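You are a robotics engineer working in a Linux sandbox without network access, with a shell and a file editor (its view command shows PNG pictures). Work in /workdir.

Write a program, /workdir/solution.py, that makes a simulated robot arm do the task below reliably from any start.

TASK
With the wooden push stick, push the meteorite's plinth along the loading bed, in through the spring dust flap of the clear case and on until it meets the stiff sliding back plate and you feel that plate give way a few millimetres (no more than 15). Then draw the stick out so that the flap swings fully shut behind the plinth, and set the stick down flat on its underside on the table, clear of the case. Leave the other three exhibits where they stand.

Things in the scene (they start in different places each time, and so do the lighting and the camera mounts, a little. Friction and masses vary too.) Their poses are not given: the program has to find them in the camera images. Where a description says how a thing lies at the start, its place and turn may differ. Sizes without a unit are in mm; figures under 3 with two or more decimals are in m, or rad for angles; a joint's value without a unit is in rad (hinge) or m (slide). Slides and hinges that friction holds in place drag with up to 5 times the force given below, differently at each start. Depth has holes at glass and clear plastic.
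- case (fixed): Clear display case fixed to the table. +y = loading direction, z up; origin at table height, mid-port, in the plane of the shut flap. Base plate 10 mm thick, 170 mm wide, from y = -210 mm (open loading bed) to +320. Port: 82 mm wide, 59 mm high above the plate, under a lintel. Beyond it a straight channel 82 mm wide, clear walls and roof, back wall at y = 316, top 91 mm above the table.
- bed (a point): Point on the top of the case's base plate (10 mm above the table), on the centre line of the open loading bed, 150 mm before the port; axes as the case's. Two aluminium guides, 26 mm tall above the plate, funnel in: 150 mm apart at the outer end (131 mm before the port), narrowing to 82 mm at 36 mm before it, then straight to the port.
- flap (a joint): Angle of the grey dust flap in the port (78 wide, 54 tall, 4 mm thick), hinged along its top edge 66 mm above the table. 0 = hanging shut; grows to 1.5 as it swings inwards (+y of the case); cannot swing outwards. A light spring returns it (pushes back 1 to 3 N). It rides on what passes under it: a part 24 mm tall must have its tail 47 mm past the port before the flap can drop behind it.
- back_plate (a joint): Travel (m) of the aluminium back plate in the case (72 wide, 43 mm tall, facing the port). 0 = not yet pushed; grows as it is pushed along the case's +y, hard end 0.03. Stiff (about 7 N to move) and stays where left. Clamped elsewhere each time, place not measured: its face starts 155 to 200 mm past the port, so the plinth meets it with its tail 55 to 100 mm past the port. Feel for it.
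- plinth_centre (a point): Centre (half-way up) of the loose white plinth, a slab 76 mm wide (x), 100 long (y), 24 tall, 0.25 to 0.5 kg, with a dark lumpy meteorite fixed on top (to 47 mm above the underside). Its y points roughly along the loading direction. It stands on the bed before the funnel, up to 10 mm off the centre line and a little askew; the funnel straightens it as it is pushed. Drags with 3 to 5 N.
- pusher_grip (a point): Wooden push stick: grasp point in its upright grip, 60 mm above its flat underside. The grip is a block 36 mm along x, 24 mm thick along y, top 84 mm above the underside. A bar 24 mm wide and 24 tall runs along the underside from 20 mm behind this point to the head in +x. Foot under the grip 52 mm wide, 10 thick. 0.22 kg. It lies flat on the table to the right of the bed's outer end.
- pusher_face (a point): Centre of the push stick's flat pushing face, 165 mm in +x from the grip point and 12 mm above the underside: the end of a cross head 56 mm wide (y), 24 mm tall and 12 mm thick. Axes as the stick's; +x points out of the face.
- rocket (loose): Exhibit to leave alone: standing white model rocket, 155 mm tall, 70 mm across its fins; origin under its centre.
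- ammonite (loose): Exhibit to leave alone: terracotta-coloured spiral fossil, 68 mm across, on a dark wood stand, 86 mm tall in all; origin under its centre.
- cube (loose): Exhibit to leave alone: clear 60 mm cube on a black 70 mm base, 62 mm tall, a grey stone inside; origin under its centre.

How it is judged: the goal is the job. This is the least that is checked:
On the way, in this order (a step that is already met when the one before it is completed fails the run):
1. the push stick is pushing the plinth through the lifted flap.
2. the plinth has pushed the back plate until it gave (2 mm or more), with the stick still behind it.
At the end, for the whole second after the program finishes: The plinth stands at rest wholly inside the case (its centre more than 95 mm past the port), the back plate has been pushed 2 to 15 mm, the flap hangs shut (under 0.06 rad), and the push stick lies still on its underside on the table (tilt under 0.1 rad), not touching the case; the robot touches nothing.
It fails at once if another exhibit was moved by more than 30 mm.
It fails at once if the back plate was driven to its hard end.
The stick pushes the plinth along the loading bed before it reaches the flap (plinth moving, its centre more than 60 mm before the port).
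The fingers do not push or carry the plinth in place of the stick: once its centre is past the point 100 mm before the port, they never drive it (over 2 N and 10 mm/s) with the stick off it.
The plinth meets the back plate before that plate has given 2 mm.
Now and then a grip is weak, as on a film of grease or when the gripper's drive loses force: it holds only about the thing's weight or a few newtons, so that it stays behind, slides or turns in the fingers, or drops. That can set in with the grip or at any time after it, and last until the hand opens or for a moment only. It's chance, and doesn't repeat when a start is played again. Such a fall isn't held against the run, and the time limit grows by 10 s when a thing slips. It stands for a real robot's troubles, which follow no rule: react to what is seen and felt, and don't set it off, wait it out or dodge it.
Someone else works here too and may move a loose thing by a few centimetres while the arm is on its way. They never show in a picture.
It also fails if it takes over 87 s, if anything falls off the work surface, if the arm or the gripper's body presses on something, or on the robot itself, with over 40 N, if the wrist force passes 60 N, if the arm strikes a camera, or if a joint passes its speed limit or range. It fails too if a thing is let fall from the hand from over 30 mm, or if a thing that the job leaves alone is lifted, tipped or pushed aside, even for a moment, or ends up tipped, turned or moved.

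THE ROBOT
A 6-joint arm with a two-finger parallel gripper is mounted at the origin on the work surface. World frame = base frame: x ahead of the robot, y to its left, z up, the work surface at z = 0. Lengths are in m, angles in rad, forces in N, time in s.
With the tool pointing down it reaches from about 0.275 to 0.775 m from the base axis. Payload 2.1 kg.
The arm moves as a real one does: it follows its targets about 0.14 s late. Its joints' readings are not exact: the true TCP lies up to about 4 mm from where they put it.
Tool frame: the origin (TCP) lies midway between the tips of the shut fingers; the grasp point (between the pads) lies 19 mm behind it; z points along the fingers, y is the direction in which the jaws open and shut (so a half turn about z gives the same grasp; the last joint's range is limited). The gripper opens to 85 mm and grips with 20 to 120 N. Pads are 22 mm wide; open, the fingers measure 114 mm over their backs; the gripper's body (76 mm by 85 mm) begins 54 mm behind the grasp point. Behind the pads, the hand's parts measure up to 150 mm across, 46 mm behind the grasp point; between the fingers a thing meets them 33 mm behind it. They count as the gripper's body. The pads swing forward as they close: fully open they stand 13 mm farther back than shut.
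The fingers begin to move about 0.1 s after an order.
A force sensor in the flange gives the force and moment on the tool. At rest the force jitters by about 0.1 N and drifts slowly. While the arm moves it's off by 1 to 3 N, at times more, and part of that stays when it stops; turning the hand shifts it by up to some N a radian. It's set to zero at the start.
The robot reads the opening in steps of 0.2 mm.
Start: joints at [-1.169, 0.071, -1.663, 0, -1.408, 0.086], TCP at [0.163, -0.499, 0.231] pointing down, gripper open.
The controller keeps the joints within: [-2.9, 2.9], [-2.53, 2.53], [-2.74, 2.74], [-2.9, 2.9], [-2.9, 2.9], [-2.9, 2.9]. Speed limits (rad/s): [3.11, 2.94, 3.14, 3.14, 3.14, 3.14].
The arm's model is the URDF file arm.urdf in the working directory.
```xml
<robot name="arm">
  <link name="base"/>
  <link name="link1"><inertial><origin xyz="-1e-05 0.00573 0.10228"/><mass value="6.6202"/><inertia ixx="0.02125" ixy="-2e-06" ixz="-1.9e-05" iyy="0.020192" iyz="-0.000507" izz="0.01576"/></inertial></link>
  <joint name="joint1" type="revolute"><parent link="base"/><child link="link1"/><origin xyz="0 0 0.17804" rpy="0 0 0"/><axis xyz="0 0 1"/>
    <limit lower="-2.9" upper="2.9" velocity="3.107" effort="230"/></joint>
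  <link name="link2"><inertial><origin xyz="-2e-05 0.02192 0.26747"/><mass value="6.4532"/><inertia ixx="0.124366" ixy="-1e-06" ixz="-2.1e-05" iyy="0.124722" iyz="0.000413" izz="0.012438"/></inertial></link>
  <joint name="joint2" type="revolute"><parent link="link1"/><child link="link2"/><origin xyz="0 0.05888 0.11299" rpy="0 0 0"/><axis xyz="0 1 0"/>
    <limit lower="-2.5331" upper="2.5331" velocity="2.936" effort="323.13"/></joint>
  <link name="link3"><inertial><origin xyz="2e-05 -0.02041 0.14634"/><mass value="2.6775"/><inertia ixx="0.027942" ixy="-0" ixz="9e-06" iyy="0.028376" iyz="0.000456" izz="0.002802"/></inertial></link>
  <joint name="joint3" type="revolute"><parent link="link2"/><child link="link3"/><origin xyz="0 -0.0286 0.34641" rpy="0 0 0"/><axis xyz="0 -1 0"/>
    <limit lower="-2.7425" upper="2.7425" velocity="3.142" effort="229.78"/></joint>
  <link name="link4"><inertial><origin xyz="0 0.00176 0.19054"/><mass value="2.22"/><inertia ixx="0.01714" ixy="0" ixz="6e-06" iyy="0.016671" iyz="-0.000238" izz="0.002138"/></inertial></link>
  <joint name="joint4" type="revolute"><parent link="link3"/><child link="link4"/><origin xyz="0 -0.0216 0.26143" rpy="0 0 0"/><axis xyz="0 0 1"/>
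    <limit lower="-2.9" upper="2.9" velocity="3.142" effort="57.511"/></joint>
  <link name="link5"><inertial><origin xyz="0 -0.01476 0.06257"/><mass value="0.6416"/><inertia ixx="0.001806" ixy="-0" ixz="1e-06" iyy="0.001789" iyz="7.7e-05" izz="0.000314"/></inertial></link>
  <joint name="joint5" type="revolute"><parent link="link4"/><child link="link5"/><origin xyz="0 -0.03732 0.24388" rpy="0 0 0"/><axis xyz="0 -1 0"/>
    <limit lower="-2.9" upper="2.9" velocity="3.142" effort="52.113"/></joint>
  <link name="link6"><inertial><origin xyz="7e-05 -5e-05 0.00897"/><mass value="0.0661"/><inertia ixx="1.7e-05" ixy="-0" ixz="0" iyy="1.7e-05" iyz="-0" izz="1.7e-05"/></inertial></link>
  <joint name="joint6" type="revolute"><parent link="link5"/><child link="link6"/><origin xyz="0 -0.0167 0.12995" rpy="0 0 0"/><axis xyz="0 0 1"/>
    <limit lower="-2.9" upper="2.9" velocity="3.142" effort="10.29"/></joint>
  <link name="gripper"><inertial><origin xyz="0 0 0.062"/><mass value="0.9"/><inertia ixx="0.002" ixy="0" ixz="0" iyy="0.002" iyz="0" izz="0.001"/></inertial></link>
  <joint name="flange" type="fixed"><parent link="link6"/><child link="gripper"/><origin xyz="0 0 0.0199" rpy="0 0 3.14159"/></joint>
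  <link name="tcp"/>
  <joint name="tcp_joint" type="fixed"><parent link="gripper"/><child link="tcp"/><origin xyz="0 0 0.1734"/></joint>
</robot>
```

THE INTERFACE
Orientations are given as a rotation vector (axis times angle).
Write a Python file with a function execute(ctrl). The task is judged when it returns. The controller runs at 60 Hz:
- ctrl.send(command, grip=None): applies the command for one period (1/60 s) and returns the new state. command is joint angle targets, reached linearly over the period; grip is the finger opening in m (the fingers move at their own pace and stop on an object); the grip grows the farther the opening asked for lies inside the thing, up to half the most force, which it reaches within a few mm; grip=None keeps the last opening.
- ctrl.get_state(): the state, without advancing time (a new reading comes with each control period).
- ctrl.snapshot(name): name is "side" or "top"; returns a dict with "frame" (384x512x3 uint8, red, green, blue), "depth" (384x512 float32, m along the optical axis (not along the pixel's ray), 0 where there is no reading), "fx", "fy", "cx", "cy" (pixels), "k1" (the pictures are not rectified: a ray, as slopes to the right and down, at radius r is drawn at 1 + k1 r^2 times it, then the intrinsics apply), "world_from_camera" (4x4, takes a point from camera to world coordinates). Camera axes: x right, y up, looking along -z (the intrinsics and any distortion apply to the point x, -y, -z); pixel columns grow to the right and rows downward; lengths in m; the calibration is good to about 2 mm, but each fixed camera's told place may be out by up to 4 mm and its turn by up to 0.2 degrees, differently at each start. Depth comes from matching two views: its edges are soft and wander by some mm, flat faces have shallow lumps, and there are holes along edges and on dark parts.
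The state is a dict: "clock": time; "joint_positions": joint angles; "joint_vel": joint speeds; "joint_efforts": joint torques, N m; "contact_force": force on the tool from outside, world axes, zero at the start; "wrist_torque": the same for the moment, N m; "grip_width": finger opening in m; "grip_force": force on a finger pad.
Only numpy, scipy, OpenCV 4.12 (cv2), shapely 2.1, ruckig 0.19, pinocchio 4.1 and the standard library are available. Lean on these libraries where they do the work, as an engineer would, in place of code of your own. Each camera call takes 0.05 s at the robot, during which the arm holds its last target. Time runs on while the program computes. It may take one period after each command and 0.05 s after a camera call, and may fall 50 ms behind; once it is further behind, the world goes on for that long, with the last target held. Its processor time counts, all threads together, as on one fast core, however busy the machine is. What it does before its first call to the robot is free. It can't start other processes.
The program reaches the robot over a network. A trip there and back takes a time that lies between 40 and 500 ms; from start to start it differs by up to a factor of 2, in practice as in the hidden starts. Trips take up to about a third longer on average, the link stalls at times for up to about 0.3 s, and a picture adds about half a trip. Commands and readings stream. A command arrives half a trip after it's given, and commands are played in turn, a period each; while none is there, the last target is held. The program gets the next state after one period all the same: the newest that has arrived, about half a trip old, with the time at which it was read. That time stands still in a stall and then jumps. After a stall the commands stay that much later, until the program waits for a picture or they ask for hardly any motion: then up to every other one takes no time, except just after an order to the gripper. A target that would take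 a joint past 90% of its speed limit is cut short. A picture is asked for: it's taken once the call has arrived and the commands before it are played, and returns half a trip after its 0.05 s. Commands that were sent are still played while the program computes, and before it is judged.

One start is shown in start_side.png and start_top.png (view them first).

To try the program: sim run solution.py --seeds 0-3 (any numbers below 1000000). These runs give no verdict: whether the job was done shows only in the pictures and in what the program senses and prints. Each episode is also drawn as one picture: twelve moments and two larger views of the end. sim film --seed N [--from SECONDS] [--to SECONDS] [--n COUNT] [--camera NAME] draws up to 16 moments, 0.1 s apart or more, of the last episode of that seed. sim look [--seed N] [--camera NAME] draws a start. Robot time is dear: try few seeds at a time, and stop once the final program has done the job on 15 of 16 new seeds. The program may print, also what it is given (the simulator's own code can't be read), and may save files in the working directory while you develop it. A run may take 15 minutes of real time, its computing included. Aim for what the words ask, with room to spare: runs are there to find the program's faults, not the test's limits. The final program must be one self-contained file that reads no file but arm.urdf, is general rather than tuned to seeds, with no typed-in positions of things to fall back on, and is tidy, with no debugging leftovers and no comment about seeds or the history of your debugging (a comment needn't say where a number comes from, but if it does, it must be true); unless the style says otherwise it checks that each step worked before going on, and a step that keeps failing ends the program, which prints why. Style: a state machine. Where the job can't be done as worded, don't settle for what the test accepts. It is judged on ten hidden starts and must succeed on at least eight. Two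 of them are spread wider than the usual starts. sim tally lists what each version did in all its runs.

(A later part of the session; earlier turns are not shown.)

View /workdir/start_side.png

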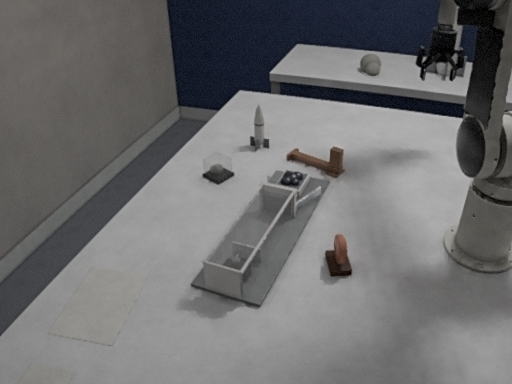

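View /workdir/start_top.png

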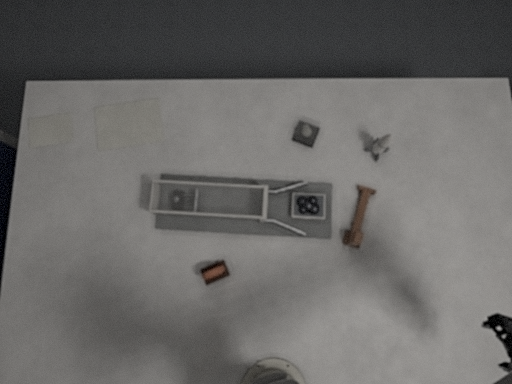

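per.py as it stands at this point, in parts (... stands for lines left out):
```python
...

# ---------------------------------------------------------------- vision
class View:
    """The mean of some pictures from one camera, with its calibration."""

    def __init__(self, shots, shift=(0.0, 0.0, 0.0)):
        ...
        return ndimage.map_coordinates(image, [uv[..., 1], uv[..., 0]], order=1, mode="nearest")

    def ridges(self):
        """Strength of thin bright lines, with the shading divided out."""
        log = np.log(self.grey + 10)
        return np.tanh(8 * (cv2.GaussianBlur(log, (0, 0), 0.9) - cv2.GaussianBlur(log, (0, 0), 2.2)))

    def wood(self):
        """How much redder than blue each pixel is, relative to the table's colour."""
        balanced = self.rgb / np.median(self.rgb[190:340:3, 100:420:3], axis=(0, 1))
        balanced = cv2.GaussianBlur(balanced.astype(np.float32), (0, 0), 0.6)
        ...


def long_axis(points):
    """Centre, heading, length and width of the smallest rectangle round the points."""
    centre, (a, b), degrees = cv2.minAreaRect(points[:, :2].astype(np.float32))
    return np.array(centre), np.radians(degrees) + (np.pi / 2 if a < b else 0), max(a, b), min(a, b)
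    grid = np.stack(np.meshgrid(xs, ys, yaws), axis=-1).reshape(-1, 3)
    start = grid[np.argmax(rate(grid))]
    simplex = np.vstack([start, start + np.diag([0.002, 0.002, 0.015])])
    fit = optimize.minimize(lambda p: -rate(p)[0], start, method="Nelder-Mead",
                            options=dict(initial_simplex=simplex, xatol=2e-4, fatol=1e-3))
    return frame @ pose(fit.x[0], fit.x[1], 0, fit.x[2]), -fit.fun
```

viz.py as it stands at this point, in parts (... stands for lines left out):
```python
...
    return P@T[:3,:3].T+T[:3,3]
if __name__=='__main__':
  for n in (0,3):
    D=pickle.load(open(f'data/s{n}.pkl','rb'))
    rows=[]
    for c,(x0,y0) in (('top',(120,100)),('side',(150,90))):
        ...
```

```bash
cd /workdir; cat > solution.py <<'E'
"""Push the meteorite's plinth into the display case with the push stick.

A state machine (class Job). The usual course is
    SURVEY, REACH, INSPECT, GRASP, LIFT, CARRY, PUSH, FEEL, WITHDRAW, SET_DOWN, INSPECT, DONE.
Whenever the stick is seen or felt to have slipped it is set down, found again and gripped anew.
Lengths are in m, angles in rad, forces in N. Poses are 4x4 matrices.
"""
from collections import Counter, deque
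from enum import Enum, auto
from functools import cached_property

import cv2
import numpy as np
import pinocchio as pin
import ruckig
import shapely
from scipy import ndimage, optimize

cv2.setNumThreads(1)

# ---------------------------------------------------------------- the things
BED_TOP = 0.010
BED_END = -0.210
BASE_PLATE = np.array([(-0.085, BED_END, 0), (0.085, BED_END, 0), (0.085, 0.320, 0), (-0.085, 0.320, 0)])
CASE_TOP = 0.091
GUIDE_TOP = 0.036
PLATE_TOP = 0.053
PLATE_HALF_THICKNESS = 0.003
PLATE_FACE_RANGE = (0.155, 0.200)
FLAP_SWING = 0.047  # the plinth's tail must be this far in for the flap to drop
PLINTH_TOP = 0.034
PLINTH_LENGTH = 0.100
PLINTH_CORNERS = np.array([(-0.038, -0.05, 0), (0.038, -0.05, 0), (0.038, 0.05, 0), (-0.038, 0.05, 0)])
EXHIBIT_RADIUS = 0.045
EXHIBIT_TOP_RADIUS = 0.020  # at the height of the hand's wide parts

# The stick's frame has its origin at the grip point. Boxes: (x0, x1, half width, z0, z1).
GRIP_HEIGHT = 0.060
GRIP_THICKNESS = 0.024
STICK_BOXES = [(-0.018, 0.018, 0.012, -0.060, 0.024),   # grip
               (-0.020, 0.153, 0.012, -0.060, -0.036),  # bar
               (0.153, 0.165, 0.028, -0.060, -0.036),   # head
               (-0.020, 0.020, 0.026, -0.060, -0.050)]  # foot
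STICK_CORNERS = np.array([[(x, y, z) for x in (x0, x1) for y in (-w, w) for z in (z0, z1)]
                          for x0, x1, w, z0, z1 in STICK_BOXES])
FACE = np.array([0.165, 0.0, -GRIP_HEIGHT])   # the two ends of the underside
HEEL = np.array([-0.020, 0.0, -GRIP_HEIGHT])
STICK_FOOTPRINT = np.array([(HEEL[0], -0.028, 0), (FACE[0], -0.028, 0), (FACE[0], 0.028, 0), (HEEL[0], 0.028, 0)])
HAND_FOOTPRINT = np.array([(-0.04, -0.075, 0), (0.04, -0.075, 0), (0.04, 0.075, 0), (-0.04, 0.075, 0)])

# ---------------------------------------------------------------- the plan
PERIOD = 1 / 60
TRAVEL_HEIGHT = 0.21    # of the empty hand, above every exhibit
HOVER = 0.048           # of the open hand above its grasp
CARRY_HEIGHT = 0.020    # of the stick's underside above the table
PUSH_HEIGHT = 0.015
PARK = BED_END - 0.026  # place of the stick's face when it is set down
FEEL_BEFORE = 0.016     # the slow search for the back plate, before and after its expected place
FEEL_AFTER = 0.013
PLATE_GOAL = 0.0075
PLATE_LIMIT = 0.015
MAX_VISITS = 8          # to one state


# ---------------------------------------------------------------- geometry
def pose(x=0.0, y=0.0, z=0.0, yaw=0.0, pitch=0.0):
    """A positive pitch dips the x axis."""
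    T = np.eye(4)
    T[:3, :3] = pin.rpy.rpyToMatrix(0.0, float(pitch), float(yaw))
    T[:3, 3] = x, y, z
    return T


def apply(T, points):
    return np.asarray(points) @ T[:3, :3].T + T[:3, 3]


def inverse(T):
    return np.linalg.inv(T)


def yaw_of(T):
    return np.arctan2(T[1, 0], T[0, 0])


def level(T, z):
    return pose(T[0, 3], T[1, 3], z, yaw_of(T))


def separation(a, b):
    """How far apart two poses of the stick put its grip or its face, whichever is more."""
    points = np.array([np.zeros(3), FACE])
    return np.linalg.norm(apply(a, points) - apply(b, points), axis=1).max()


def footprint(T, corners):
    return shapely.Polygon(apply(T, corners)[:, :2])


def along(*segments, step=0.004):
    return np.vstack([np.linspace(a, b, int(np.linalg.norm(np.subtract(b, a)) / step) + 2) for a, b in segments])


def resting_poses(stick, case):
    """The ways the stick can lie at this place: on the table, on the base plate, or across the plate's edge."""
    flat = level(stick, GRIP_HEIGHT)
    axis = shapely.LineString(apply(flat, [HEEL, FACE + [0.005, 0, 0]])[:, :2])
    over = axis.intersection(footprint(case, BASE_PLATE))
    edge = np.inf if over.is_empty else shapely.Point(axis.coords[0]).distance(over)
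    poses = []
    if edge > 0.175:
        poses.append(flat)
    if 0.05 < edge < np.inf:
        poses.append(flat @ pose(*HEEL, pitch=-np.arcsin(BED_TOP / edge)) @ pose(*-HEEL))
    if edge < 0.09:
        poses.append(level(stick, GRIP_HEIGHT + BED_TOP))
    return poses


def plan_carry(start, goal, fixtures, exhibits):
    """The sideways bow of a level carry that best keeps clear of things, and the stick's least clearance."""
    share = np.linspace(0, 1, 21)
    bows = np.stack(np.meshgrid(*[np.linspace(-0.12, 0.12, 9)] * 2), axis=-1).reshape(-1, 2)
    yaws = yaw_of(start) + share * yaw_of(inverse(start) @ goal)
    places = (start[:2, 3] + share[:, None] * (goal - start)[:2, 3]
              + bows[:, None] * np.sin(np.pi * share)[:, None])

    def swept(corners):
        return shapely.polygons(places[:, :, None] + [apply(pose(yaw=yaw), corners)[:, :2] for yaw in yaws])

    sticks, hands = swept(STICK_FOOTPRINT), swept(HAND_FOOTPRINT)
    gaps = [shapely.distance(sticks, fixtures)]
    for centre in shapely.points(np.reshape(exhibits, (-1, 2))):
        gaps += [shapely.distance(sticks, centre) - EXHIBIT_RADIUS,
                 shapely.distance(hands, centre) - EXHIBIT_TOP_RADIUS]
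    gaps = np.array(gaps)
    cost = (np.clip(1 - gaps / 0.035, 0, None) ** 3).sum(axis=(0, 2)) + 3 * np.linalg.norm(bows, axis=1)
    best = np.argmin(cost)
    return np.append(bows[best], 0), gaps[:, best, 1:].min()


# ---------------------------------------------------------------- vision
# Centre lines of the parts that show as thin bright lines from above.
CASE_LINES = along(*[[(s * 0.044, 0.015, CASE_TOP), (s * 0.044, 0.310, CASE_TOP)] for s in (-1, 1)],
                   *[[(s * 0.046, -0.042, GUIDE_TOP), (s * 0.076, -0.126, GUIDE_TOP)] for s in (-1, 1)],
                   *[[(-0.036, y, CASE_TOP), (0.036, y, CASE_TOP)] for y in (-0.006, 0.319)])
PLINTH_LINES = along(*[[(s * 0.035, -0.043, PLINTH_TOP), (s * 0.035, 0.043, PLINTH_TOP)] for s in (-1, 1)],
                     *[[(-0.031, s * 0.047, PLINTH_TOP), (0.031, s * 0.047, PLINTH_TOP)] for s in (-1, 1)])
METEORITE = np.array([(x, y, 0.048) for x in np.linspace(-0.018, 0.018, 5) for y in np.linspace(-0.022, 0.022, 5)])
# Points just inside the stick's surface.
STICK_POINTS = np.array([(x, y, z) for x in (-0.013, 0.013) for y in (-0.008, 0.008) for z in (-0.025, -0.003, 0.019)]
                        + [(x, y, -0.055) for x in (-0.015, 0.015) for y in (-0.021, 0.021)]
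                        + [(x, 0.0, -0.048) for x in np.linspace(0.03, 0.14, 6)]
                        + [(0.159, y, -0.048) for y in np.linspace(-0.022, 0.022, 4)])
WOOD_LEVEL = 0.05
MOSTLY_TABLE = np.s_[190:340:3, 100:420:3]  # of either camera's picture


class View:
    """The mean of some pictures from one camera, with its calibration."""

    def __init__(self, shots, shift=(0.0, 0.0, 0.0)):
        shot = shots[-1]
        self.rgb = np.mean([s["frame"] for s in shots], axis=0, dtype=np.float32)
        self.grey = cv2.cvtColor(self.rgb, cv2.COLOR_RGB2GRAY)
        self.table_grey = np.median(self.grey[MOSTLY_TABLE])
        self.depth = shot["depth"]
        self.focal = np.array([shot["fx"], shot["fy"]])
        self.centre = np.array([shot["cx"], shot["cy"]])
        self.k1 = shot["k1"]
        self.rotation = np.array(shot["world_from_camera"])[:3, :3] * [1, -1, -1]
        self.origin = np.array(shot["world_from_camera"])[:3, 3] + shift

    def project(self, points):
        local = (points - self.origin) @ self.rotation
        slope = local[..., :2] / local[..., 2:]
        return slope * (1 + self.k1 * (slope ** 2).sum(-1, keepdims=True)) * self.focal + self.centre

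    def rays(self, pixels):
        drawn = slope = (pixels - self.centre) / self.focal
        for _ in range(3):
            slope = drawn / (1 + self.k1 * (slope ** 2).sum(-1, keepdims=True))
        return slope @ self.rotation[:, :2].T + self.rotation[:, 2]

    def on_plane(self, pixels, z):
        rays = self.rays(pixels)
        return self.origin + rays * (z - self.origin[2]) / rays[..., 2:]

    def sample(self, image, points):
        uv = self.project(points)
        return ndimage.map_coordinates(image, [uv[..., 1], uv[..., 0]], order=1, mode="nearest")

    @cached_property
    def ridges(self):
        """Strength of thin bright lines, with the shading divided out."""
        log = np.log(self.grey + 10)
        return np.tanh(8 * (cv2.GaussianBlur(log, (0, 0), 0.9) - cv2.GaussianBlur(log, (0, 0), 2.2)))

    @cached_property
    def wood(self):
        """How much redder than blue each pixel is, relative to the table's colour."""
        balanced = self.rgb / np.median(self.rgb[MOSTLY_TABLE], axis=(0, 1))
        red, green, blue = cv2.split(cv2.GaussianBlur(balanced, (0, 0), 0.6))
        return (red - blue) / (red + green + blue + 0.3)

    @cached_property
    def holes(self):
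        """Wide gaps in the depth, as clear parts leave."""
        return cv2.morphologyEx((self.depth == 0).astype(np.uint8), cv2.MORPH_OPEN, np.ones((7, 7))) > 0


def blobs(mask, least):
    """The (column, row) pixels of each connected region that has at least `least` of them."""
    _, labels, stats, _ = cv2.connectedComponentsWithStats(mask.astype(np.uint8))
    return [np.argwhere(labels == i)[:, ::-1] for i in np.flatnonzero(stats[:, cv2.CC_STAT_AREA] >= least) if i]


def long_axis(points):
    """Centre, heading, length and width of the smallest rectangle round the points."""
    centre, (a, b), degrees = cv2.minAreaRect(points[:, :2].astype(np.float32))
    return np.array(centre), np.radians(degrees) + (np.pi / 2 if a < b else 0), max(a, b), min(a, b)


def best_placement(score, frame, spans, counts):
    """Search a grid of (x, y, yaw) within +-spans of `frame` and refine the best. Returns the pose and its score.

    score(place) rates the trial placements; place(points) gives the points' world positions in each.
    """
    def rate(trials):
        x, y, yaw = np.atleast_2d(trials).T[..., None]
        c, s = np.cos(yaw), np.sin(yaw)
        return score(lambda p: apply(frame, np.stack(
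            [x + c * p[:, 0] - s * p[:, 1], y + s * p[:, 0] + c * p[:, 1], 0 * x + p[:, 2]], axis=-1)))

    grid = np.stack(np.meshgrid(*[np.linspace(-s, s, n) for s, n in zip(spans, counts)]), axis=-1).reshape(-1, 3)
    start = grid[np.argmax(rate(grid))]
    simplex = np.vstack([start, start + np.diag([0.002, 0.002, 0.015])])
    fit = optimize.minimize(lambda p: -rate(p)[0], start, method="Nelder-Mead",
                            options=dict(initial_simplex=simplex, xatol=2e-4, fatol=1e-3))
    return frame @ pose(fit.x[0], fit.x[1], 0, fit.x[2]), -fit.fun


def find_case(top):
    """The case's frame, or None. Its roof leaves a long hole in the depth; its white rim gives the exact pose."""
    found = []
    for pixels in blobs(top.holes, 1200):
        centre, heading, length, width = long_axis(top.on_plane(pixels, CASE_TOP))
        if 0.24 < length < 0.42 and width < 0.16:
            for yaw in (heading - np.pi / 2, heading + np.pi / 2):
                found.append(best_placement(lambda place: top.sample(top.ridges, place(CASE_LINES)).mean(axis=-1),
                                            pose(*centre, 0, yaw) @ pose(y=-0.16), (0.012, 0.024, 0.06), (9, 13, 9)))
    case, score = max(found, key=lambda f: f[1], default=(None, 0))
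    return case if score > 0.3 else None


def find_plate(top, case):
    """Where the back plate's face lies along the case, or None. Its top edge shows through the roof."""
    ys = np.arange(PLATE_FACE_RANGE[0] - 0.006, PLATE_FACE_RANGE[1] + 0.012, 0.00025)
    lines = np.stack(np.broadcast_arrays(np.linspace(-0.024, 0.018, 15), ys[:, None], PLATE_TOP), axis=-1)
    strength = np.sort(top.sample(top.ridges, apply(case, lines)), axis=1)[:, :10].mean(axis=1)
    strength = ndimage.gaussian_filter1d(strength, 4)
    return ys[np.argmax(strength)] - PLATE_HALF_THICKNESS if strength.max() > 0.1 else None


def find_plinth(top, case):
    """The plinth's pose in the case's frame, or None: a white rim round the dark meteorite."""
    dark = 1 - cv2.GaussianBlur(top.grey, (0, 0), 1.5) / top.table_grey

    def score(place):
        return (top.sample(top.ridges, place(PLINTH_LINES)).mean(axis=-1)
                + 0.5 * top.sample(dark, place(METEORITE)).mean(axis=-1))

    spots = np.array([(x, y, 0) for x in np.arange(-0.048, 0.05, 0.006) for y in np.arange(-0.23, 0.19, 0.006)])
    x, y, _ = spots[np.argmax(top.sample(dark, apply(case, spots[:, None] + METEORITE)).mean(axis=-1))]
    plinth, rating = best_placement(score, case @ pose(x, y), (0.012, 0.016, 0.35), (7, 9, 11))
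    return inverse(case) @ plinth if rating > 0.55 else None


def find_exhibits(top, case, stick):
    """Centres of whatever stands on the table besides the case, the stick and the arm."""
    pixels = np.stack(np.meshgrid(*[np.arange(0, n, 2) for n in top.depth.shape[::-1]]), axis=-1)
    depth, holes = top.depth[::2, ::2], top.holes[::2, ::2]
    cloud = np.where(depth[..., None] > 0, top.origin + top.rays(pixels) * depth[..., None], top.on_plane(pixels, 0.0))
    known = footprint(case, BASE_PLATE).union(footprint(stick, STICK_FOOTPRINT)).buffer(0.015)
    centres = []
    for blob in blobs((cloud[..., 2] > 0.025) | holes, 15):
        points = cloud[blob[:, 1], blob[:, 0]]
        centre = np.median(points[:, :2], axis=0)
        if points[:, 2].max() < 0.18 and len(blob) < 500 and not known.contains(shapely.Point(centre)):
            centres.append(centre)
    return centres


def stick_outline(view, stick):
    return shapely.union_all(shapely.convex_hull(shapely.multipoints(view.project(apply(stick, STICK_CORNERS)))))


def wood_edges(view, stick, margin=9):
    """Sub-pixel points on the edge of the wood near where `stick` would show, except against dark things."""
    outline = stick_outline(view, stick)
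    low = np.clip(np.array(outline.bounds[:2]) - margin - 3, 0, None).astype(int)
    high = np.clip(np.array(outline.bounds[2:]) + margin + 4, 0, None).astype(int)
    window = np.s_[low[1]:high[1], low[0]:high[0]]
    wood = view.wood[window]
    if np.sum(wood > WOOD_LEVEL) < 20:
        return np.zeros((0, 2))
    fine = cv2.resize(wood, None, fx=4, fy=4, interpolation=cv2.INTER_CUBIC)
    mask = fine > 0.3 * np.percentile(wood[wood > WOOD_LEVEL], 70)
    contours, _ = cv2.findContours(mask.astype(np.uint8), cv2.RETR_LIST, cv2.CHAIN_APPROX_NONE)
    points = (np.vstack([np.zeros((0, 2))] + [c[::5, 0] for c in contours if len(c) > 40]) + 0.5) / 4 - 0.5
    darkest = cv2.erode(view.rgb[window][..., 0], np.ones((5, 5)))
    points = points[ndimage.map_coordinates(darkest, points.T[::-1], order=0) > 0.3 * view.table_grey] + low
    return points[shapely.distance(outline, shapely.points(points)) < margin]


def fit_stick(views, guess, free):
    """Fit the stick's outline to the wood in the views. Returns the pose and the share of the outline seen.

    `free` names those of x, y, z, yaw and pitch, in the guess's own frame, that may change.
    """
    edges = [wood_edges(view, guess) for view in views]
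    if sum(map(len, edges)) < 25:
        return guess, 0.0
    units = dict(x=0.003, y=0.003, z=0.003, yaw=0.02, pitch=0.02)

    def placed(values):
        return guess @ pose(**{name: value * units[name] for name, value in zip(free, values)})

    def misses(values):
        result = []
        for view, points in zip(views, edges):
            if len(points):
                outline = stick_outline(view, placed(values))
                miss = shapely.distance(outline.boundary, shapely.points(points))
                miss[shapely.contains_xy(outline, *points.T)] *= -1
                result.append(miss - np.clip(np.median(miss), -0.5, 0.5))  # blur fattens or thins the whole shape
        return np.concatenate(result)

    values = np.zeros(len(free))
    for scale in (2.5, 0.7):
        values = optimize.least_squares(lambda v: np.append(misses(v), 0.2 * v), values, loss="cauchy",
                                        f_scale=scale, xtol=1e-2, ftol=3e-3, max_nfev=8).x
    stick = placed(values)
    perimeter = sum(stick_outline(view, stick).length for view in views)
    return stick, 1.4 * np.sum(np.abs(misses(values)) < 1.0) / perimeter


def best_fit(views, guesses, free):
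    return max((fit_stick(views, guess, free) for guess in guesses), key=lambda fit: fit[1], default=(None, 0.0))


def find_stick(top):
    """The pose of the stick lying in the open on the table, or None."""
    guesses = []
    for pixels in blobs(top.wood > WOOD_LEVEL, 150):
        centre, heading, length, _ = long_axis(top.on_plane(pixels, 0.02))
        if 0.14 < length < 0.32:
            for yaw in (heading, heading + np.pi):
                guesses.append(match_stick([top], pose(*centre, GRIP_HEIGHT, yaw) @ pose(x=-0.07), 0.05))
    stick, seen = best_fit([top], guesses, ("x", "y", "yaw"))
    return stick if seen > 0.5 else None


def match_stick(views, near, span):
    """A rough pose of the stick, within `span` of `near`, that puts most of it on wood."""
    woods = [cv2.GaussianBlur(np.clip(view.wood / 0.12, 0, 1), (0, 0), 1.2) for view in views]

    def score(place):
        points = place(STICK_POINTS)
        return sum(view.sample(wood, points).mean(axis=-1) for view, wood in zip(views, woods))

    count = 2 * int(span / 0.009) + 1
    return best_placement(score, near, (span, span, 0.6), (count, count, 11))[0]


def refind_stick(views, near, case, span):
    """The resting stick near where it was last, perhaps partly hidden, and the share of its outline seen."""
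    rough = match_stick(views, resting_poses(near, case)[0], span)
    return best_fit(views, resting_poses(rough, case), ("x", "y", "yaw"))


# ---------------------------------------------------------------- the arm
class Arm:
    """Moves the hand: a frame at the grasp point with z up the fingers and y across the jaws, as the stick's."""

    def __init__(self, ctrl):
        self.model = pin.buildModelFromUrdf("arm.urdf")
        self.data = self.model.createData()
        self.tcp = self.model.getFrameId("tcp")
        self.ctrl = ctrl
        self.state = ctrl.get_state()
        self.forces = deque([np.array(self.state["contact_force"])], maxlen=5)
        self.q = np.array(self.state["joint_positions"])
        self.tool = pose(z=-0.019) @ np.diag([-1.0, 1.0, -1.0, 1.0])
        self.target = self.hand_at(self.q)

    def hand_at(self, q):
        pin.framesForwardKinematics(self.model, self.data, np.asarray(q))
        return self.data.oMf[self.tcp].homogeneous @ inverse(self.tool)

    def solve(self, hand):
        goal, q = pin.SE3(hand @ self.tool), self.q
        for _ in range(40):
            pin.framesForwardKinematics(self.model, self.data, q)
            error = pin.log6(self.data.oMf[self.tcp].actInv(goal)).vector
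            if np.abs(error).max() < 1e-6:
                return q
            J = pin.computeFrameJacobian(self.model, self.data, q, self.tcp)
            change = np.linalg.solve(J.T @ J + 1e-6 * np.eye(6), J.T @ error)
            q = q + change / max(1.0, np.abs(change).max() / 0.3)
        raise GiveUp("a pose is out of the arm's reach")

    def choose_side(self, hands):
        """Of the two like grasps, half a turn apart, take the one that keeps the last joint mid-range."""
        turns = np.array([self.solve(hand)[5] for hand in hands])
        middle = turns[0] + ((turns[1] - turns[0] + np.pi) % (2 * np.pi) - np.pi) / 2
        if np.cos(middle) < 0:
            self.tool = pose(yaw=np.pi) @ self.tool
            self.target = self.hand_at(self.q)

    @property
    def hand(self):
        return self.hand_at(self.state["joint_positions"])

    @property
    def force(self):
        return np.median(self.forces, axis=0)

    def step(self, hand, grip=None):
        q = self.solve(hand)
        if np.any(np.abs(q) > self.model.upperPositionLimit - 0.03):
            raise GiveUp("a joint would leave its range")
        self.q, self.target = q, hand
        self.state = self.ctrl.send(q, grip)
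        self.forces.append(np.array(self.state["contact_force"]))

    def wait(self, seconds, until=lambda: False):
        for _ in range(round(seconds / PERIOD)):
            self.step(self.target)
            if until():
                return True
        return False

    def settle(self):
        """Wait until the readings have caught up with the target."""
        self.wait(1.0, lambda: np.linalg.norm((self.hand - self.target)[:3, 3]) < 0.0007)
        self.wait(0.1)

    def set_opening(self, width, done):
        self.step(self.target, width)
        return self.wait(2.0, done)

    def move(self, goal, speed, guard=lambda: False, lead=None, bow=np.zeros(3)):
        """Move the hand to `goal` on a line, bowed by `bow`. Returns False if `guard` stopped it or it got stuck.

        With `lead`, the target stays within that distance of the hand as last read, which bounds the force
        of a contact however late the readings are; a stop then takes the target back to the hand.
        """
        start = self.target
        shift = (goal - start)[:3, 3]
        turn = pin.log3(start[:3, :3].T @ goal[:3, :3])
        length = max(np.linalg.norm(shift) + 2 * np.linalg.norm(bow), 0.2 * np.linalg.norm(turn), 1e-5)
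        generator, plan, out = ruckig.Ruckig(1, PERIOD), ruckig.InputParameter(1), ruckig.OutputParameter(1)
        plan.max_velocity, plan.max_acceleration, plan.max_jerk = [speed], [0.7], [6.0]
        plan.target_position = [length]
        periods_left = (3 + 4 * length / speed) / PERIOD
        stopped = False
        while True:
            periods_left -= 1
            reached = (self.hand - start)[:3, 3] @ shift / length
            if not stopped and (guard() or periods_left < 0):
                stopped = True
                plan.max_acceleration, plan.max_jerk = [1.5], [30.0]
                if lead is None:
                    plan.control_interface = ruckig.ControlInterface.Velocity
                else:
                    plan.target_position, plan.max_velocity = [min(reached, plan.current_position[0])], [0.08]
            elif not stopped and lead is not None:
                plan.target_position = [min(length, reached + lead)]
            finished = generator.update(plan, out) != ruckig.Result.Working
            out.pass_to_input(plan)
            share = out.new_position[0] / length
            hand = np.eye(4)
            hand[:3, :3] = start[:3, :3] @ pin.exp3(turn * share)
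            hand[:3, 3] = start[:3, 3] + shift * share + bow * np.sin(np.pi * share)
            self.step(hand)
            if finished and (stopped or share > 1 - 1e-6):
                return not stopped


# ---------------------------------------------------------------- the job
class GiveUp(Exception):
    """The job cannot go on; the message says why."""


class State(Enum):
    SURVEY = auto()
    REACH = auto()
    INSPECT = auto()
    GRASP = auto()
    LIFT = auto()
    CARRY = auto()
    PUSH = auto()
    FEEL = auto()
    WITHDRAW = auto()
    SET_DOWN = auto()
    DONE = auto()


class PlateFeeler:
    """Tells from the pushing force and the face's travel when the back plate is met and how far it has given."""

    STEP = 4.0  # rise over the plinth's drag that means the plate

    def __init__(self):
        self.travel, self.force = [], []
        self.drag = None  # known once the plate is met
        self.met = 0      # index of the sample at which it was
        self.given = 0.0
        self.lost = False

    def update(self, travel, force):
        self.travel.append(travel)
        self.force.append(force)
        travels, forces = np.array(self.travel), np.array(self.force)
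        if self.drag is None:
            before = forces[(travels > travel - 0.008) & (travels < travel - 0.002)]
            if len(before) >= 10 and force > np.median(before) + self.STEP:
                self.drag, self.met = np.median(before), len(forces) - 1
            return
        # While the force still climbs, the arm and the grip are bending; once it levels off, the plate slides.
        rise = forces[self.met:] - self.drag
        if rise[-1] > max(0.5 * self.STEP, 0.4 * rise.max()):
            self.given = travel - travels[self.met + np.argmax(rise > 0.8 * rise.max())]
        elif self.given < 0.001:
            self.drag, self.given = None, 0.0
        else:
            self.lost = True


class Job:
    """One method per state; each returns the next state. Things are placed in the top camera's world frame."""

    def __init__(self, ctrl):
        self.ctrl = ctrl
        self.arm = Arm(ctrl)
        self.case = self.stick = None
        self.plinth = None             # in the case's frame
        self.plate = None              # where its face started, along the case
        self.exhibits = []
        self.side_shift = np.zeros(3)  # makes the side camera agree with the top one
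        self.offset = np.zeros(3)      # from the top camera's world to the arm's
        self.slack = 0.0               # how far ahead of its nominal place the stick sits in the fingers
        self.plate_travel = 0.0
        self.plate_given = False
        self.blocked = False
        self.trouble = "nothing known"

    def run(self):
        state, visits = State.SURVEY, Counter()
        while state is not State.DONE:
            visits[state] += 1
            if visits[state] > (2 if state is State.INSPECT else 1) * MAX_VISITS:
                raise GiveUp(f"{state.name} was tried too often; the last trouble: {self.trouble}")
            self.say(state.name)
            state = getattr(self, state.name.lower())()
        self.arm.move(level(self.arm.target, TRAVEL_HEIGHT), 0.25)
        self.say(f"done: plinth in the case, back plate pushed {1000 * self.plate_travel:.1f} mm, stick on the table")

    # ---- helpers
    def say(self, text):
        print(f"{self.arm.state['clock']:5.1f} s  {text}")

    def retry(self, trouble, state):
        self.trouble = trouble
        self.say(trouble)
        return state

    def look(self, top_shots=1):
        self.arm.wait(0.25)
        return (View([self.ctrl.snapshot("top") for _ in range(top_shots)]),
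                View([self.ctrl.snapshot("side")], self.side_shift))

    def hand_for(self, stick):
        return pose(*self.offset) @ stick @ pose(x=-self.slack)

    def stick_for(self, hand):
        return pose(*-self.offset) @ hand @ pose(x=self.slack)

    def in_lane(self, y, height, x=0.0):
        """The stick pointing into the case, with its face at (x, y) of the case's frame."""
        return self.case @ pose(x, y - FACE[0], height + GRIP_HEIGHT, np.pi / 2)

    def face_of(self, stick):
        return apply(inverse(self.case) @ stick, FACE)

    def on_bed(self, stick):
        x, y, _ = self.face_of(stick)
        return y > BED_END + 0.004 and abs(x) < 0.06 and abs(yaw_of(inverse(self.case) @ stick) - np.pi / 2) < 0.5

    def plinth_tail(self):
        return apply(self.plinth, [0, -PLINTH_LENGTH / 2, 0])

    def tail_at_plate(self):
        """The least and the most that the plinth's tail can be past the port when it meets the plate."""
        faces = PLATE_FACE_RANGE if self.plate is None else [self.plate] * 2
        return np.array(faces) + self.plate_travel - PLINTH_LENGTH

    def holding(self):
        state = self.arm.state
        return abs(state["grip_width"] - GRIP_THICKNESS) < 0.003 and state["grip_force"] > 15

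    def strain_guard(self, limit, zero=None):
        """Trips when the force departs from `zero` (default: the force now) by more than `limit`."""
        zero = self.arm.force if zero is None else zero
        return lambda: np.linalg.norm(self.arm.force - zero) > limit

    def move_stick(self, stick, speed, guard=lambda: False, **options):
        return self.arm.move(self.hand_for(stick), speed, lambda: guard() or not self.holding(), **options)

    def travel(self, hand):
        """Take the empty hand up, across and down to `hand`."""
        arm = self.arm
        if np.linalg.norm((hand - arm.target)[:2, 3]) > 0.06:
            arm.move(level(arm.target, max(arm.target[2, 3], TRAVEL_HEIGHT)), 0.3)
            arm.move(level(hand, TRAVEL_HEIGHT), 0.4)
        arm.move(hand, 0.2)

    def note_plinth(self, top):
        """Update the plinth's pose and, from it, how far the back plate has been pushed."""
        plinth = find_plinth(top, self.case)
        if plinth is None:
            return
        self.plinth = plinth
        if self.plate is not None:
            self.plate_travel = max(0.0, plinth[1, 3] + PLINTH_LENGTH / 2 - self.plate)
            # A give that was felt needs less proof from the camera than one that was not.
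            self.plate_given = self.plate_travel > (0.003 if self.plate_given else 0.005)

    def note_exhibits(self, top, stick):
        seen = find_exhibits(top, self.case, stick)
        hidden = [old for old in self.exhibits if all(np.linalg.norm(old - new) > 0.07 for new in seen)]
        self.exhibits = seen + hidden

    def sits_well(self, views):
        """Check by sight that the carried stick has not drooped or slid, and learn where the hand really is."""
        expected = self.stick_for(self.arm.target)
        drooped = expected @ pose(pitch=CARRY_HEIGHT / FACE[0])
        stick, seen = best_fit(views, [expected, drooped], ("x", "y", "z", "pitch"))
        miss = inverse(expected) @ stick
        ahead, aside, sunk = miss[0, 3], miss[1, 3], -miss[2, 3]
        droop = (FACE - apply(miss, FACE))[2]
        self.say(f"DBG hold seen {seen:.2f} ahead {ahead*1e3:.1f} aside {aside*1e3:.1f} sunk {sunk*1e3:.1f} droop {droop*1e3:.1f}")
        if seen < 0.25 or abs(aside) > 0.02:
            return False
        self.offset -= aside * expected[:3, 1]
        self.slack += ahead
        return droop < 0.008 and sunk < 0.009 and abs(self.slack) < 0.013

    def finished(self):
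        """Whether the plinth is home and the stick lies on the table clear of the case."""
        if not self.plate_given:
            return False
        if self.plate_travel > PLATE_LIMIT:
            self.say(f"the back plate seems to have gone too far: {1000 * self.plate_travel:.1f} mm")
        return footprint(self.stick, STICK_FOOTPRINT).distance(footprint(self.case, BASE_PLATE)) > 0.010

    # ---- states
    def survey(self):
        """Look at everything, with the arm out of the top camera's way."""
        if self.stick is None:
            return self.first_survey()
        bearing = np.arctan2(self.stick[1, 3], self.stick[0, 3]) - 0.65
        self.travel(pose(0.5 * np.cos(bearing), 0.5 * np.sin(bearing), TRAVEL_HEIGHT, yaw_of(self.stick) - 0.65))
        views = self.look(top_shots=2)
        self.note_plinth(views[0])
        stick, seen = refind_stick(views, self.stick, self.case, span=0.11)
        self.say(f"DBG refind {seen:.2f} {self.face_of(stick)*1e3} travel {self.plate_travel*1e3:.1f}")
        if seen < (0.2 if self.on_bed(stick) else 0.5):
            stick = find_stick(views[0])
        if stick is None:
            return self.retry("the stick is not seen lying on its underside", State.SURVEY)
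        self.stick = stick
        return State.DONE if self.finished() else State.REACH

    def first_survey(self):
        top, side = self.look(top_shots=2)
        self.case = find_case(top)
        if self.case is None:
            return self.retry("the case is not seen", State.SURVEY)
        self.plinth, stick = find_plinth(top, self.case), find_stick(top)
        if self.plinth is None or stick is None:
            return self.retry(f"the {'stick' if stick is None else 'plinth'} is not seen", State.SURVEY)
        self.stick, self.plate = stick, find_plate(top, self.case)
        self.note_exhibits(top, stick)
        from_side, seen = fit_stick([side], stick, ("x", "y", "yaw"))
        if seen > 0.5:
            self.side_shift = (stick - from_side)[:3, 3]
            self.offset = -self.side_shift / 2
        self.arm.choose_side([stick, self.in_lane(BED_END, PUSH_HEIGHT)])
        self.say(f"DBG plate {self.plate} exh {np.round(self.exhibits,3).tolist()}")
        return State.REACH

    def reach(self):
        """Bring the open hand just above the grip."""
        self.slack = 0.0
        self.arm.step(self.arm.target, 0.070 if self.on_bed(self.stick) else 0.085)
        self.travel(self.hand_for(self.stick) @ pose(z=HOVER))
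        return State.GRASP if self.on_bed(self.stick) else State.INSPECT  # on the bed the arm hides the stick

    def inspect(self):
        """From just above the stick: is the job done, and if not, is the stick under the hand?"""
        views = self.look(top_shots=2 if self.plate_given else 1)
        if self.plate_given:
            self.note_plinth(views[0])
            if not self.plate_given:
                self.say("the camera does not confirm that the back plate gave")
        stick, seen = refind_stick(views, self.stick, self.case, span=0.065)
        self.say(f"DBG inspect {seen:.2f} moved {separation(stick, self.stick)*1e3:.1f} plinth {self.plinth[:2,3]*1e3}")
        if seen < 0.45:
            return self.retry("the stick is not seen under the hand", State.SURVEY)
        self.stick = stick
        if self.finished():
            return State.DONE
        above = self.hand_for(stick) @ pose(z=HOVER)
        return State.GRASP if separation(above, self.arm.target) < 0.010 else State.REACH

    def grasp(self):
        arm, hand = self.arm, self.hand_for(self.stick)
        arm.settle()
        zero = arm.force
        if not arm.move(hand, 0.05, lambda: arm.force[2] - zero[2] > 8, lead=0.02):
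            arm.move(arm.target @ pose(z=HOVER), 0.1)
            return self.retry("the fingers met something on the way down", State.SURVEY)
        if not self.on_bed(self.stick):
            stick, seen = fit_stick(self.look(), self.stick, ("x", "y", "yaw"))
            self.say(f"DBG down {seen:.2f} moved {separation(stick, self.stick)*1e3:.1f}")
            if seen < 0.3 or separation(stick, self.stick) > 0.010:
                arm.move(hand @ pose(z=HOVER), 0.1)
                return self.retry("the stick is not between the fingers", State.INSPECT)
        if not arm.set_opening(0.0, self.holding):
            return self.retry("the fingers have no firm hold of the grip", State.SET_DOWN)
        arm.wait(0.1)
        return State.LIFT

    def lift(self):
        if self.on_bed(self.stick):
            clear = self.in_lane(self.face_of(self.stick)[1] - 0.003, PUSH_HEIGHT, self.face_of(self.stick)[0] / 2)
            if not self.move_stick(clear, 0.025):
                return self.retry("the stick slipped as it was lifted off the bed", State.SET_DOWN)
            return State.WITHDRAW if self.plate_given else State.PUSH
        stick = level(self.stick, GRIP_HEIGHT + CARRY_HEIGHT)
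        if not self.move_stick(stick, 0.06):
            return self.retry("the stick was lost as it was lifted", State.SET_DOWN)
        views = self.look()
        if not self.sits_well(views):
            return self.retry("the stick slipped as it was lifted", State.SET_DOWN)
        self.note_plinth(views[0])
        self.note_exhibits(views[0], stick)
        return State.CARRY

    def carry(self):
        """Swing the stick, low over the table, to behind the plinth, or to its parking place once that is home."""
        x, y, _ = self.plinth_tail()
        goal = self.in_lane(PARK, CARRY_HEIGHT) if self.plate_given else self.in_lane(
            min(y - 0.028, BED_END - 0.018), CARRY_HEIGHT, np.clip(x, -0.025, 0.025))
        fixtures = footprint(self.case, BASE_PLATE).union(footprint(self.case @ self.plinth, PLINTH_CORNERS))
        bow, clearance = plan_carry(self.stick_for(self.arm.target), goal, fixtures, self.exhibits)
        self.say(f"DBG bow {bow} clearance {clearance*1e3:.0f} exh {np.round(self.exhibits,3).tolist()}")
        if clearance < -0.015:
            raise GiveUp("an exhibit stands in the stick's way to the bed")
        if not self.move_stick(goal, 0.15, bow=bow):
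            return self.retry("the stick was lost on the way to the bed", State.SET_DOWN)
        if self.plate_given:
            return State.SET_DOWN
        views = self.look()
        if not self.sits_well(views):
            return self.retry("the stick slipped on the way to the bed", State.SET_DOWN)
        self.note_plinth(views[0])
        return State.PUSH

    def push(self):
        """Push the plinth through the funnel and the flap to just short of the back plate."""
        arm = self.arm
        x, y, _ = self.face_of(self.stick_for(arm.target))
        end = self.tail_at_plate()[0] - FEEL_BEFORE
        if y < BED_END:
            x = np.clip(self.plinth_tail()[0], -0.025, 0.025)
            self.move_stick(self.in_lane(y, CARRY_HEIGHT, x), 0.05)
        arm.settle()
        self.unloaded = arm.force
        # Legs as (x, y, height, speed, lead, force limit). A drooping head would strike the bed's edge, so that is
        # crossed slowly. After a blockage the push is slower and firmer.
        pace = (0.012, 0.009, 30) if self.blocked else (0.024, 0.011, 16)
        legs = [(x, BED_END + 0.008, CARRY_HEIGHT, 0.014, 0.006, 12),
                (0.0, -0.125, PUSH_HEIGHT, *pace),
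                (0.0, end, PUSH_HEIGHT, *pace)]
        for leg_x, leg_y, height, speed, lead, limit in legs:
            if leg_y > y and not self.move_stick(self.in_lane(leg_y, height, leg_x), speed,
                                                 self.strain_guard(limit, self.unloaded), lead=lead):
                if not self.holding():
                    return self.retry("the stick slipped during the push", State.SET_DOWN)
                self.blocked = leg_y > BED_END + 0.01
                arm.move(arm.target @ pose(x=-0.008), 0.04)
                return self.retry("the push is blocked", State.SET_DOWN)
        if y > end:
            self.move_stick(self.in_lane(end, PUSH_HEIGHT), 0.03)
        return State.FEEL

    def feel(self):
        """Creep on until the back plate is felt to give, and push it a few millimetres."""
        arm, feeler = self.arm, PlateFeeler()
        speed, lag = 0.005, 0.45  # the arm goes on for about `lag` seconds after the reading that stops it
        wanted = max(PLATE_GOAL - self.plate_travel - speed * lag, 0.002)
        farthest = self.tail_at_plate()[1] + FEEL_AFTER
        overloaded = self.strain_guard(50, self.unloaded)

        def enough():
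            face = self.face_of(self.stick_for(arm.hand))[1]
            feeler.update(face, -arm.force @ self.case[:3, 1])
            return feeler.given >= wanted or feeler.lost or overloaded() or (feeler.drag is None and face > farthest)

        arm.settle()
        self.move_stick(self.in_lane(farthest + 0.014, PUSH_HEIGHT), speed, enough)
        self.say(f"DBG feel given {feeler.given*1e3:.1f} met {(feeler.travel[feeler.met]-self.tail_at_plate()[0])*1e3:.1f} rise {max(feeler.force)-(feeler.drag or 0):.1f}")
        if feeler.given >= wanted:
            self.plate_given = True
            self.plate_travel += feeler.given + speed * lag
            return State.WITHDRAW
        trouble = "the back plate does not give" if overloaded() else "the stick slipped before the back plate gave"
        arm.move(arm.target @ pose(x=-0.010), 0.03)
        return self.retry(trouble, State.SET_DOWN)

    def withdraw(self):
        """Draw the stick straight back, off the bed."""
        y = self.face_of(self.stick_for(self.arm.target))[1]
        eased = self.move_stick(self.in_lane(y - 0.015, PUSH_HEIGHT + 0.001), 0.04)
        self.arm.settle()
        if not (eased and self.move_stick(self.in_lane(PARK, PUSH_HEIGHT + 0.001), 0.08, self.strain_guard(15))):
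            return self.retry("the stick slipped or caught as it was drawn out", State.SET_DOWN)
        return State.SET_DOWN

    def set_down(self):
        """Lower the stick until it bears on what is under it, let go and rise off it."""
        self.release()
        return State.SURVEY if self.on_bed(self.stick) else State.INSPECT

    def release(self):
        arm = self.arm
        arm.settle()
        self.stick = self.stick_for(arm.target)
        if arm.state["grip_width"] > GRIP_THICKNESS / 2:
            floor = BED_TOP if self.on_bed(self.stick) else 0.0
            drop = max(self.stick[2, 3] - GRIP_HEIGHT - floor + 0.003, 0.0)
            zero = arm.force
            arm.move(pose(z=-drop) @ arm.target, 0.008, lambda: arm.force[2] - zero[2] > 5, lead=0.0025)
        if not arm.set_opening(0.070, lambda: arm.state["grip_width"] > 0.060):
            raise GiveUp("the fingers do not open")
        self.slack = 0.0
        arm.move(level(arm.target, max(arm.target[2, 3], GRIP_HEIGHT) + HOVER), 0.1)


def execute(ctrl):
    job = Job(ctrl)
    try:
        job.run()
    except GiveUp as reason:
        job.say(f"giving up: {reason}")
        if job.holding():
            job.release()
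E
cat > t3.py <<'E'
import pickle,time
from solution import *
np.set_printoptions(suppress=True,precision=3)
f=lambda T:np.round(np.r_[T[:3,3]*1000,np.degrees([yaw_of(T)])],1)
ims=[]
for n in range(8):
    D=pickle.load(open(f'data/s{n}.pkl','rb')); t=time.process_time();top=View(D['top'][:2]); side=View(D['side'][:1])
    case=find_case(top); pl=find_plinth(top,case); st=find_stick(top); ex=find_exhibits(top,case,st); p=find_plate(top,case); t1=time.process_time()
    s2,seen=refind_stick([top,side],st@pose(.03,.04,0,.3),case,.065); t2=time.process_time()
    goal=case@pose(0,-.228-.165,.08,np.pi/2)
    bow,cl=plan_carry(st,goal,footprint(case,BASE_PLATE),ex); t3=time.process_time()
    print(n,f(case),f(pl),f(st),f(s2),round(seen,2),'plate',round(p*1e3,1),round((find_plate(View(D['top'][2:]),case)-p)*1e3,1),len(ex),bow,round(cl*1e3),np.array([t1-t,t2-t1,t3-t2]))
    im=cv2.convertScaleAbs(top.rgb[...,::-1],alpha=1.4)
    for e in ex: cv2.circle(im,tuple(top.project(np.r_[e,0]).astype(int).tolist()),15,(0,0,255))
    for s in np.linspace(0,1,6):
        xy=st[:2,3]+s*(goal-st)[:2,3]+bow[:2]*np.sin(np.pi*s); T=pose(*xy,0,yaw_of(st)+s*yaw_of(inverse(st)@goal))
        for c in (STICK_FOOTPRINT,HAND_FOOTPRINT): cv2.polylines(im,[top.project(apply(T,c)).astype(np.int32)],True,(255,0,0) if c is STICK_FOOTPRINT else (0,160,0))
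    cv2.polylines(im,[top.project(apply(case,[(-.07,p,.053),(-.04,p,.053)])).astype(np.int32)],False,(0,0,255))
    ims.append(im)
cv2.imwrite('m.png',np.vstack([np.hstack(ims[:4]),np.hstack(ims[4:])]))
log,shots=pickle.load(open('data/r_320483.pkl','rb')); top=View([shots[0][2]]); case=find_case(top); p=find_plate(top,case)
for j in (6,7,9,10,11):
    pl=find_plinth(View([shots[2*j][2]]),case); print(j,None if pl is None else (f(pl),pl[1,3]+.05-p))
E
OMP_NUM_THREADS=1 python3 t3.py
```

View /workdir/m.png

```text
0 [533.3 140.    0.  -10.1] [   0.4 -135.9    0.    -6.7] [ 470.2 -281.2   60.     8.6] [ 466.8 -281.    60.     8.6] 0.57 plate 196.0 0.0 6 [ 0.   -0.03  0.  ] 18 [0.255 0.075 0.014]
1 [568.2 123.3   0.    9.3] [   0.1 -153.1    0.     1.4] [ 505.1 -278.7   60.    17.2] [ 506.6 -279.2   60.    17.1] 0.82 plate 174.5 -0.3 4 [-0.12 -0.06  0.  ] 2 [0.265 0.076 0.01 ]
2 [516.  218.9   0.   -8.5] [  -5.  -143.3    0.    -4.5] [ 456.7 -294.9   60.    19.5] [ 456.9 -293.2   60.    19.1] 0.83 plate 187.8 0.0 5 [0. 0. 0.] 18 [0.234 0.074 0.012]
3 [568.  170.2   0.    1.7] [   4.5 -152.2    0.     0.9] [ 373.1 -266.4   60.    10.3] [ 373.  -267.    60.    10.4] 0.92 plate 174.8 0.0 5 [ 0.   -0.03  0.  ] 18 [0.249 0.072 0.012]
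4 [558.8  62.2   0.   -8.8] [   7.6 -141.6    0.    -0. ] [ 438.5 -351.7   60.    -4.8] [ 438.2 -351.9   60.    -4.8] 0.97 plate 172.8 0.0 3 [ 0.   -0.03  0.  ] 18 [0.278 0.085 0.01 ]
5 [626.9 151.6   0.   -4.5] [ -10.1 -134.7    0.    -3.4] [ 426.9 -326.6   60.     0.2] [ 428.7 -326.2   60.     0.4] 0.79 plate 172.2 0.0 4 [-0.12 -0.03  0.  ] -4 [0.159 0.048 0.007]
6 [498.3 221.7   0.   -2.5] [   4.  -151.4    0.     3.8] [ 417.1 -282.2   60.    27.7] [ 416.3 -281.9   60.    27.4] 0.94 plate 182.5 0.3 3 [0. 0. 0.] 18 [0.188 0.061 0.006]
7 [465.4 180.1   0.   -5.7] [   5.7 -144.7    0.    -2.9] [ 381.3 -231.2   60.     7.6] [ 381.5 -230.7   60.     7.6] 0.95 plate 194.0 0.0 6 [ 0.   -0.03  0.  ] 18 [0.169 0.052 0.008]
6 (array([ -1.7, -50.6,   0. ,   1.1]), np.float64(-0.19655889988850173))
7 (array([ 3.9, 13. ,  0. , 10.7]), np.float64(-0.13298182278183768))
9 (array([-5.2, 90. ,  0. , 12.7]), np.float64(-0.05598320139033172))
10 (array([ 14.2, -45.7,   0. ,  10.1]), np.float64(-0.19167124174605116))
11 (array([ 14.2, -45.7,   0. ,  10.1]), np.float64(-0.19167494163986376))
```

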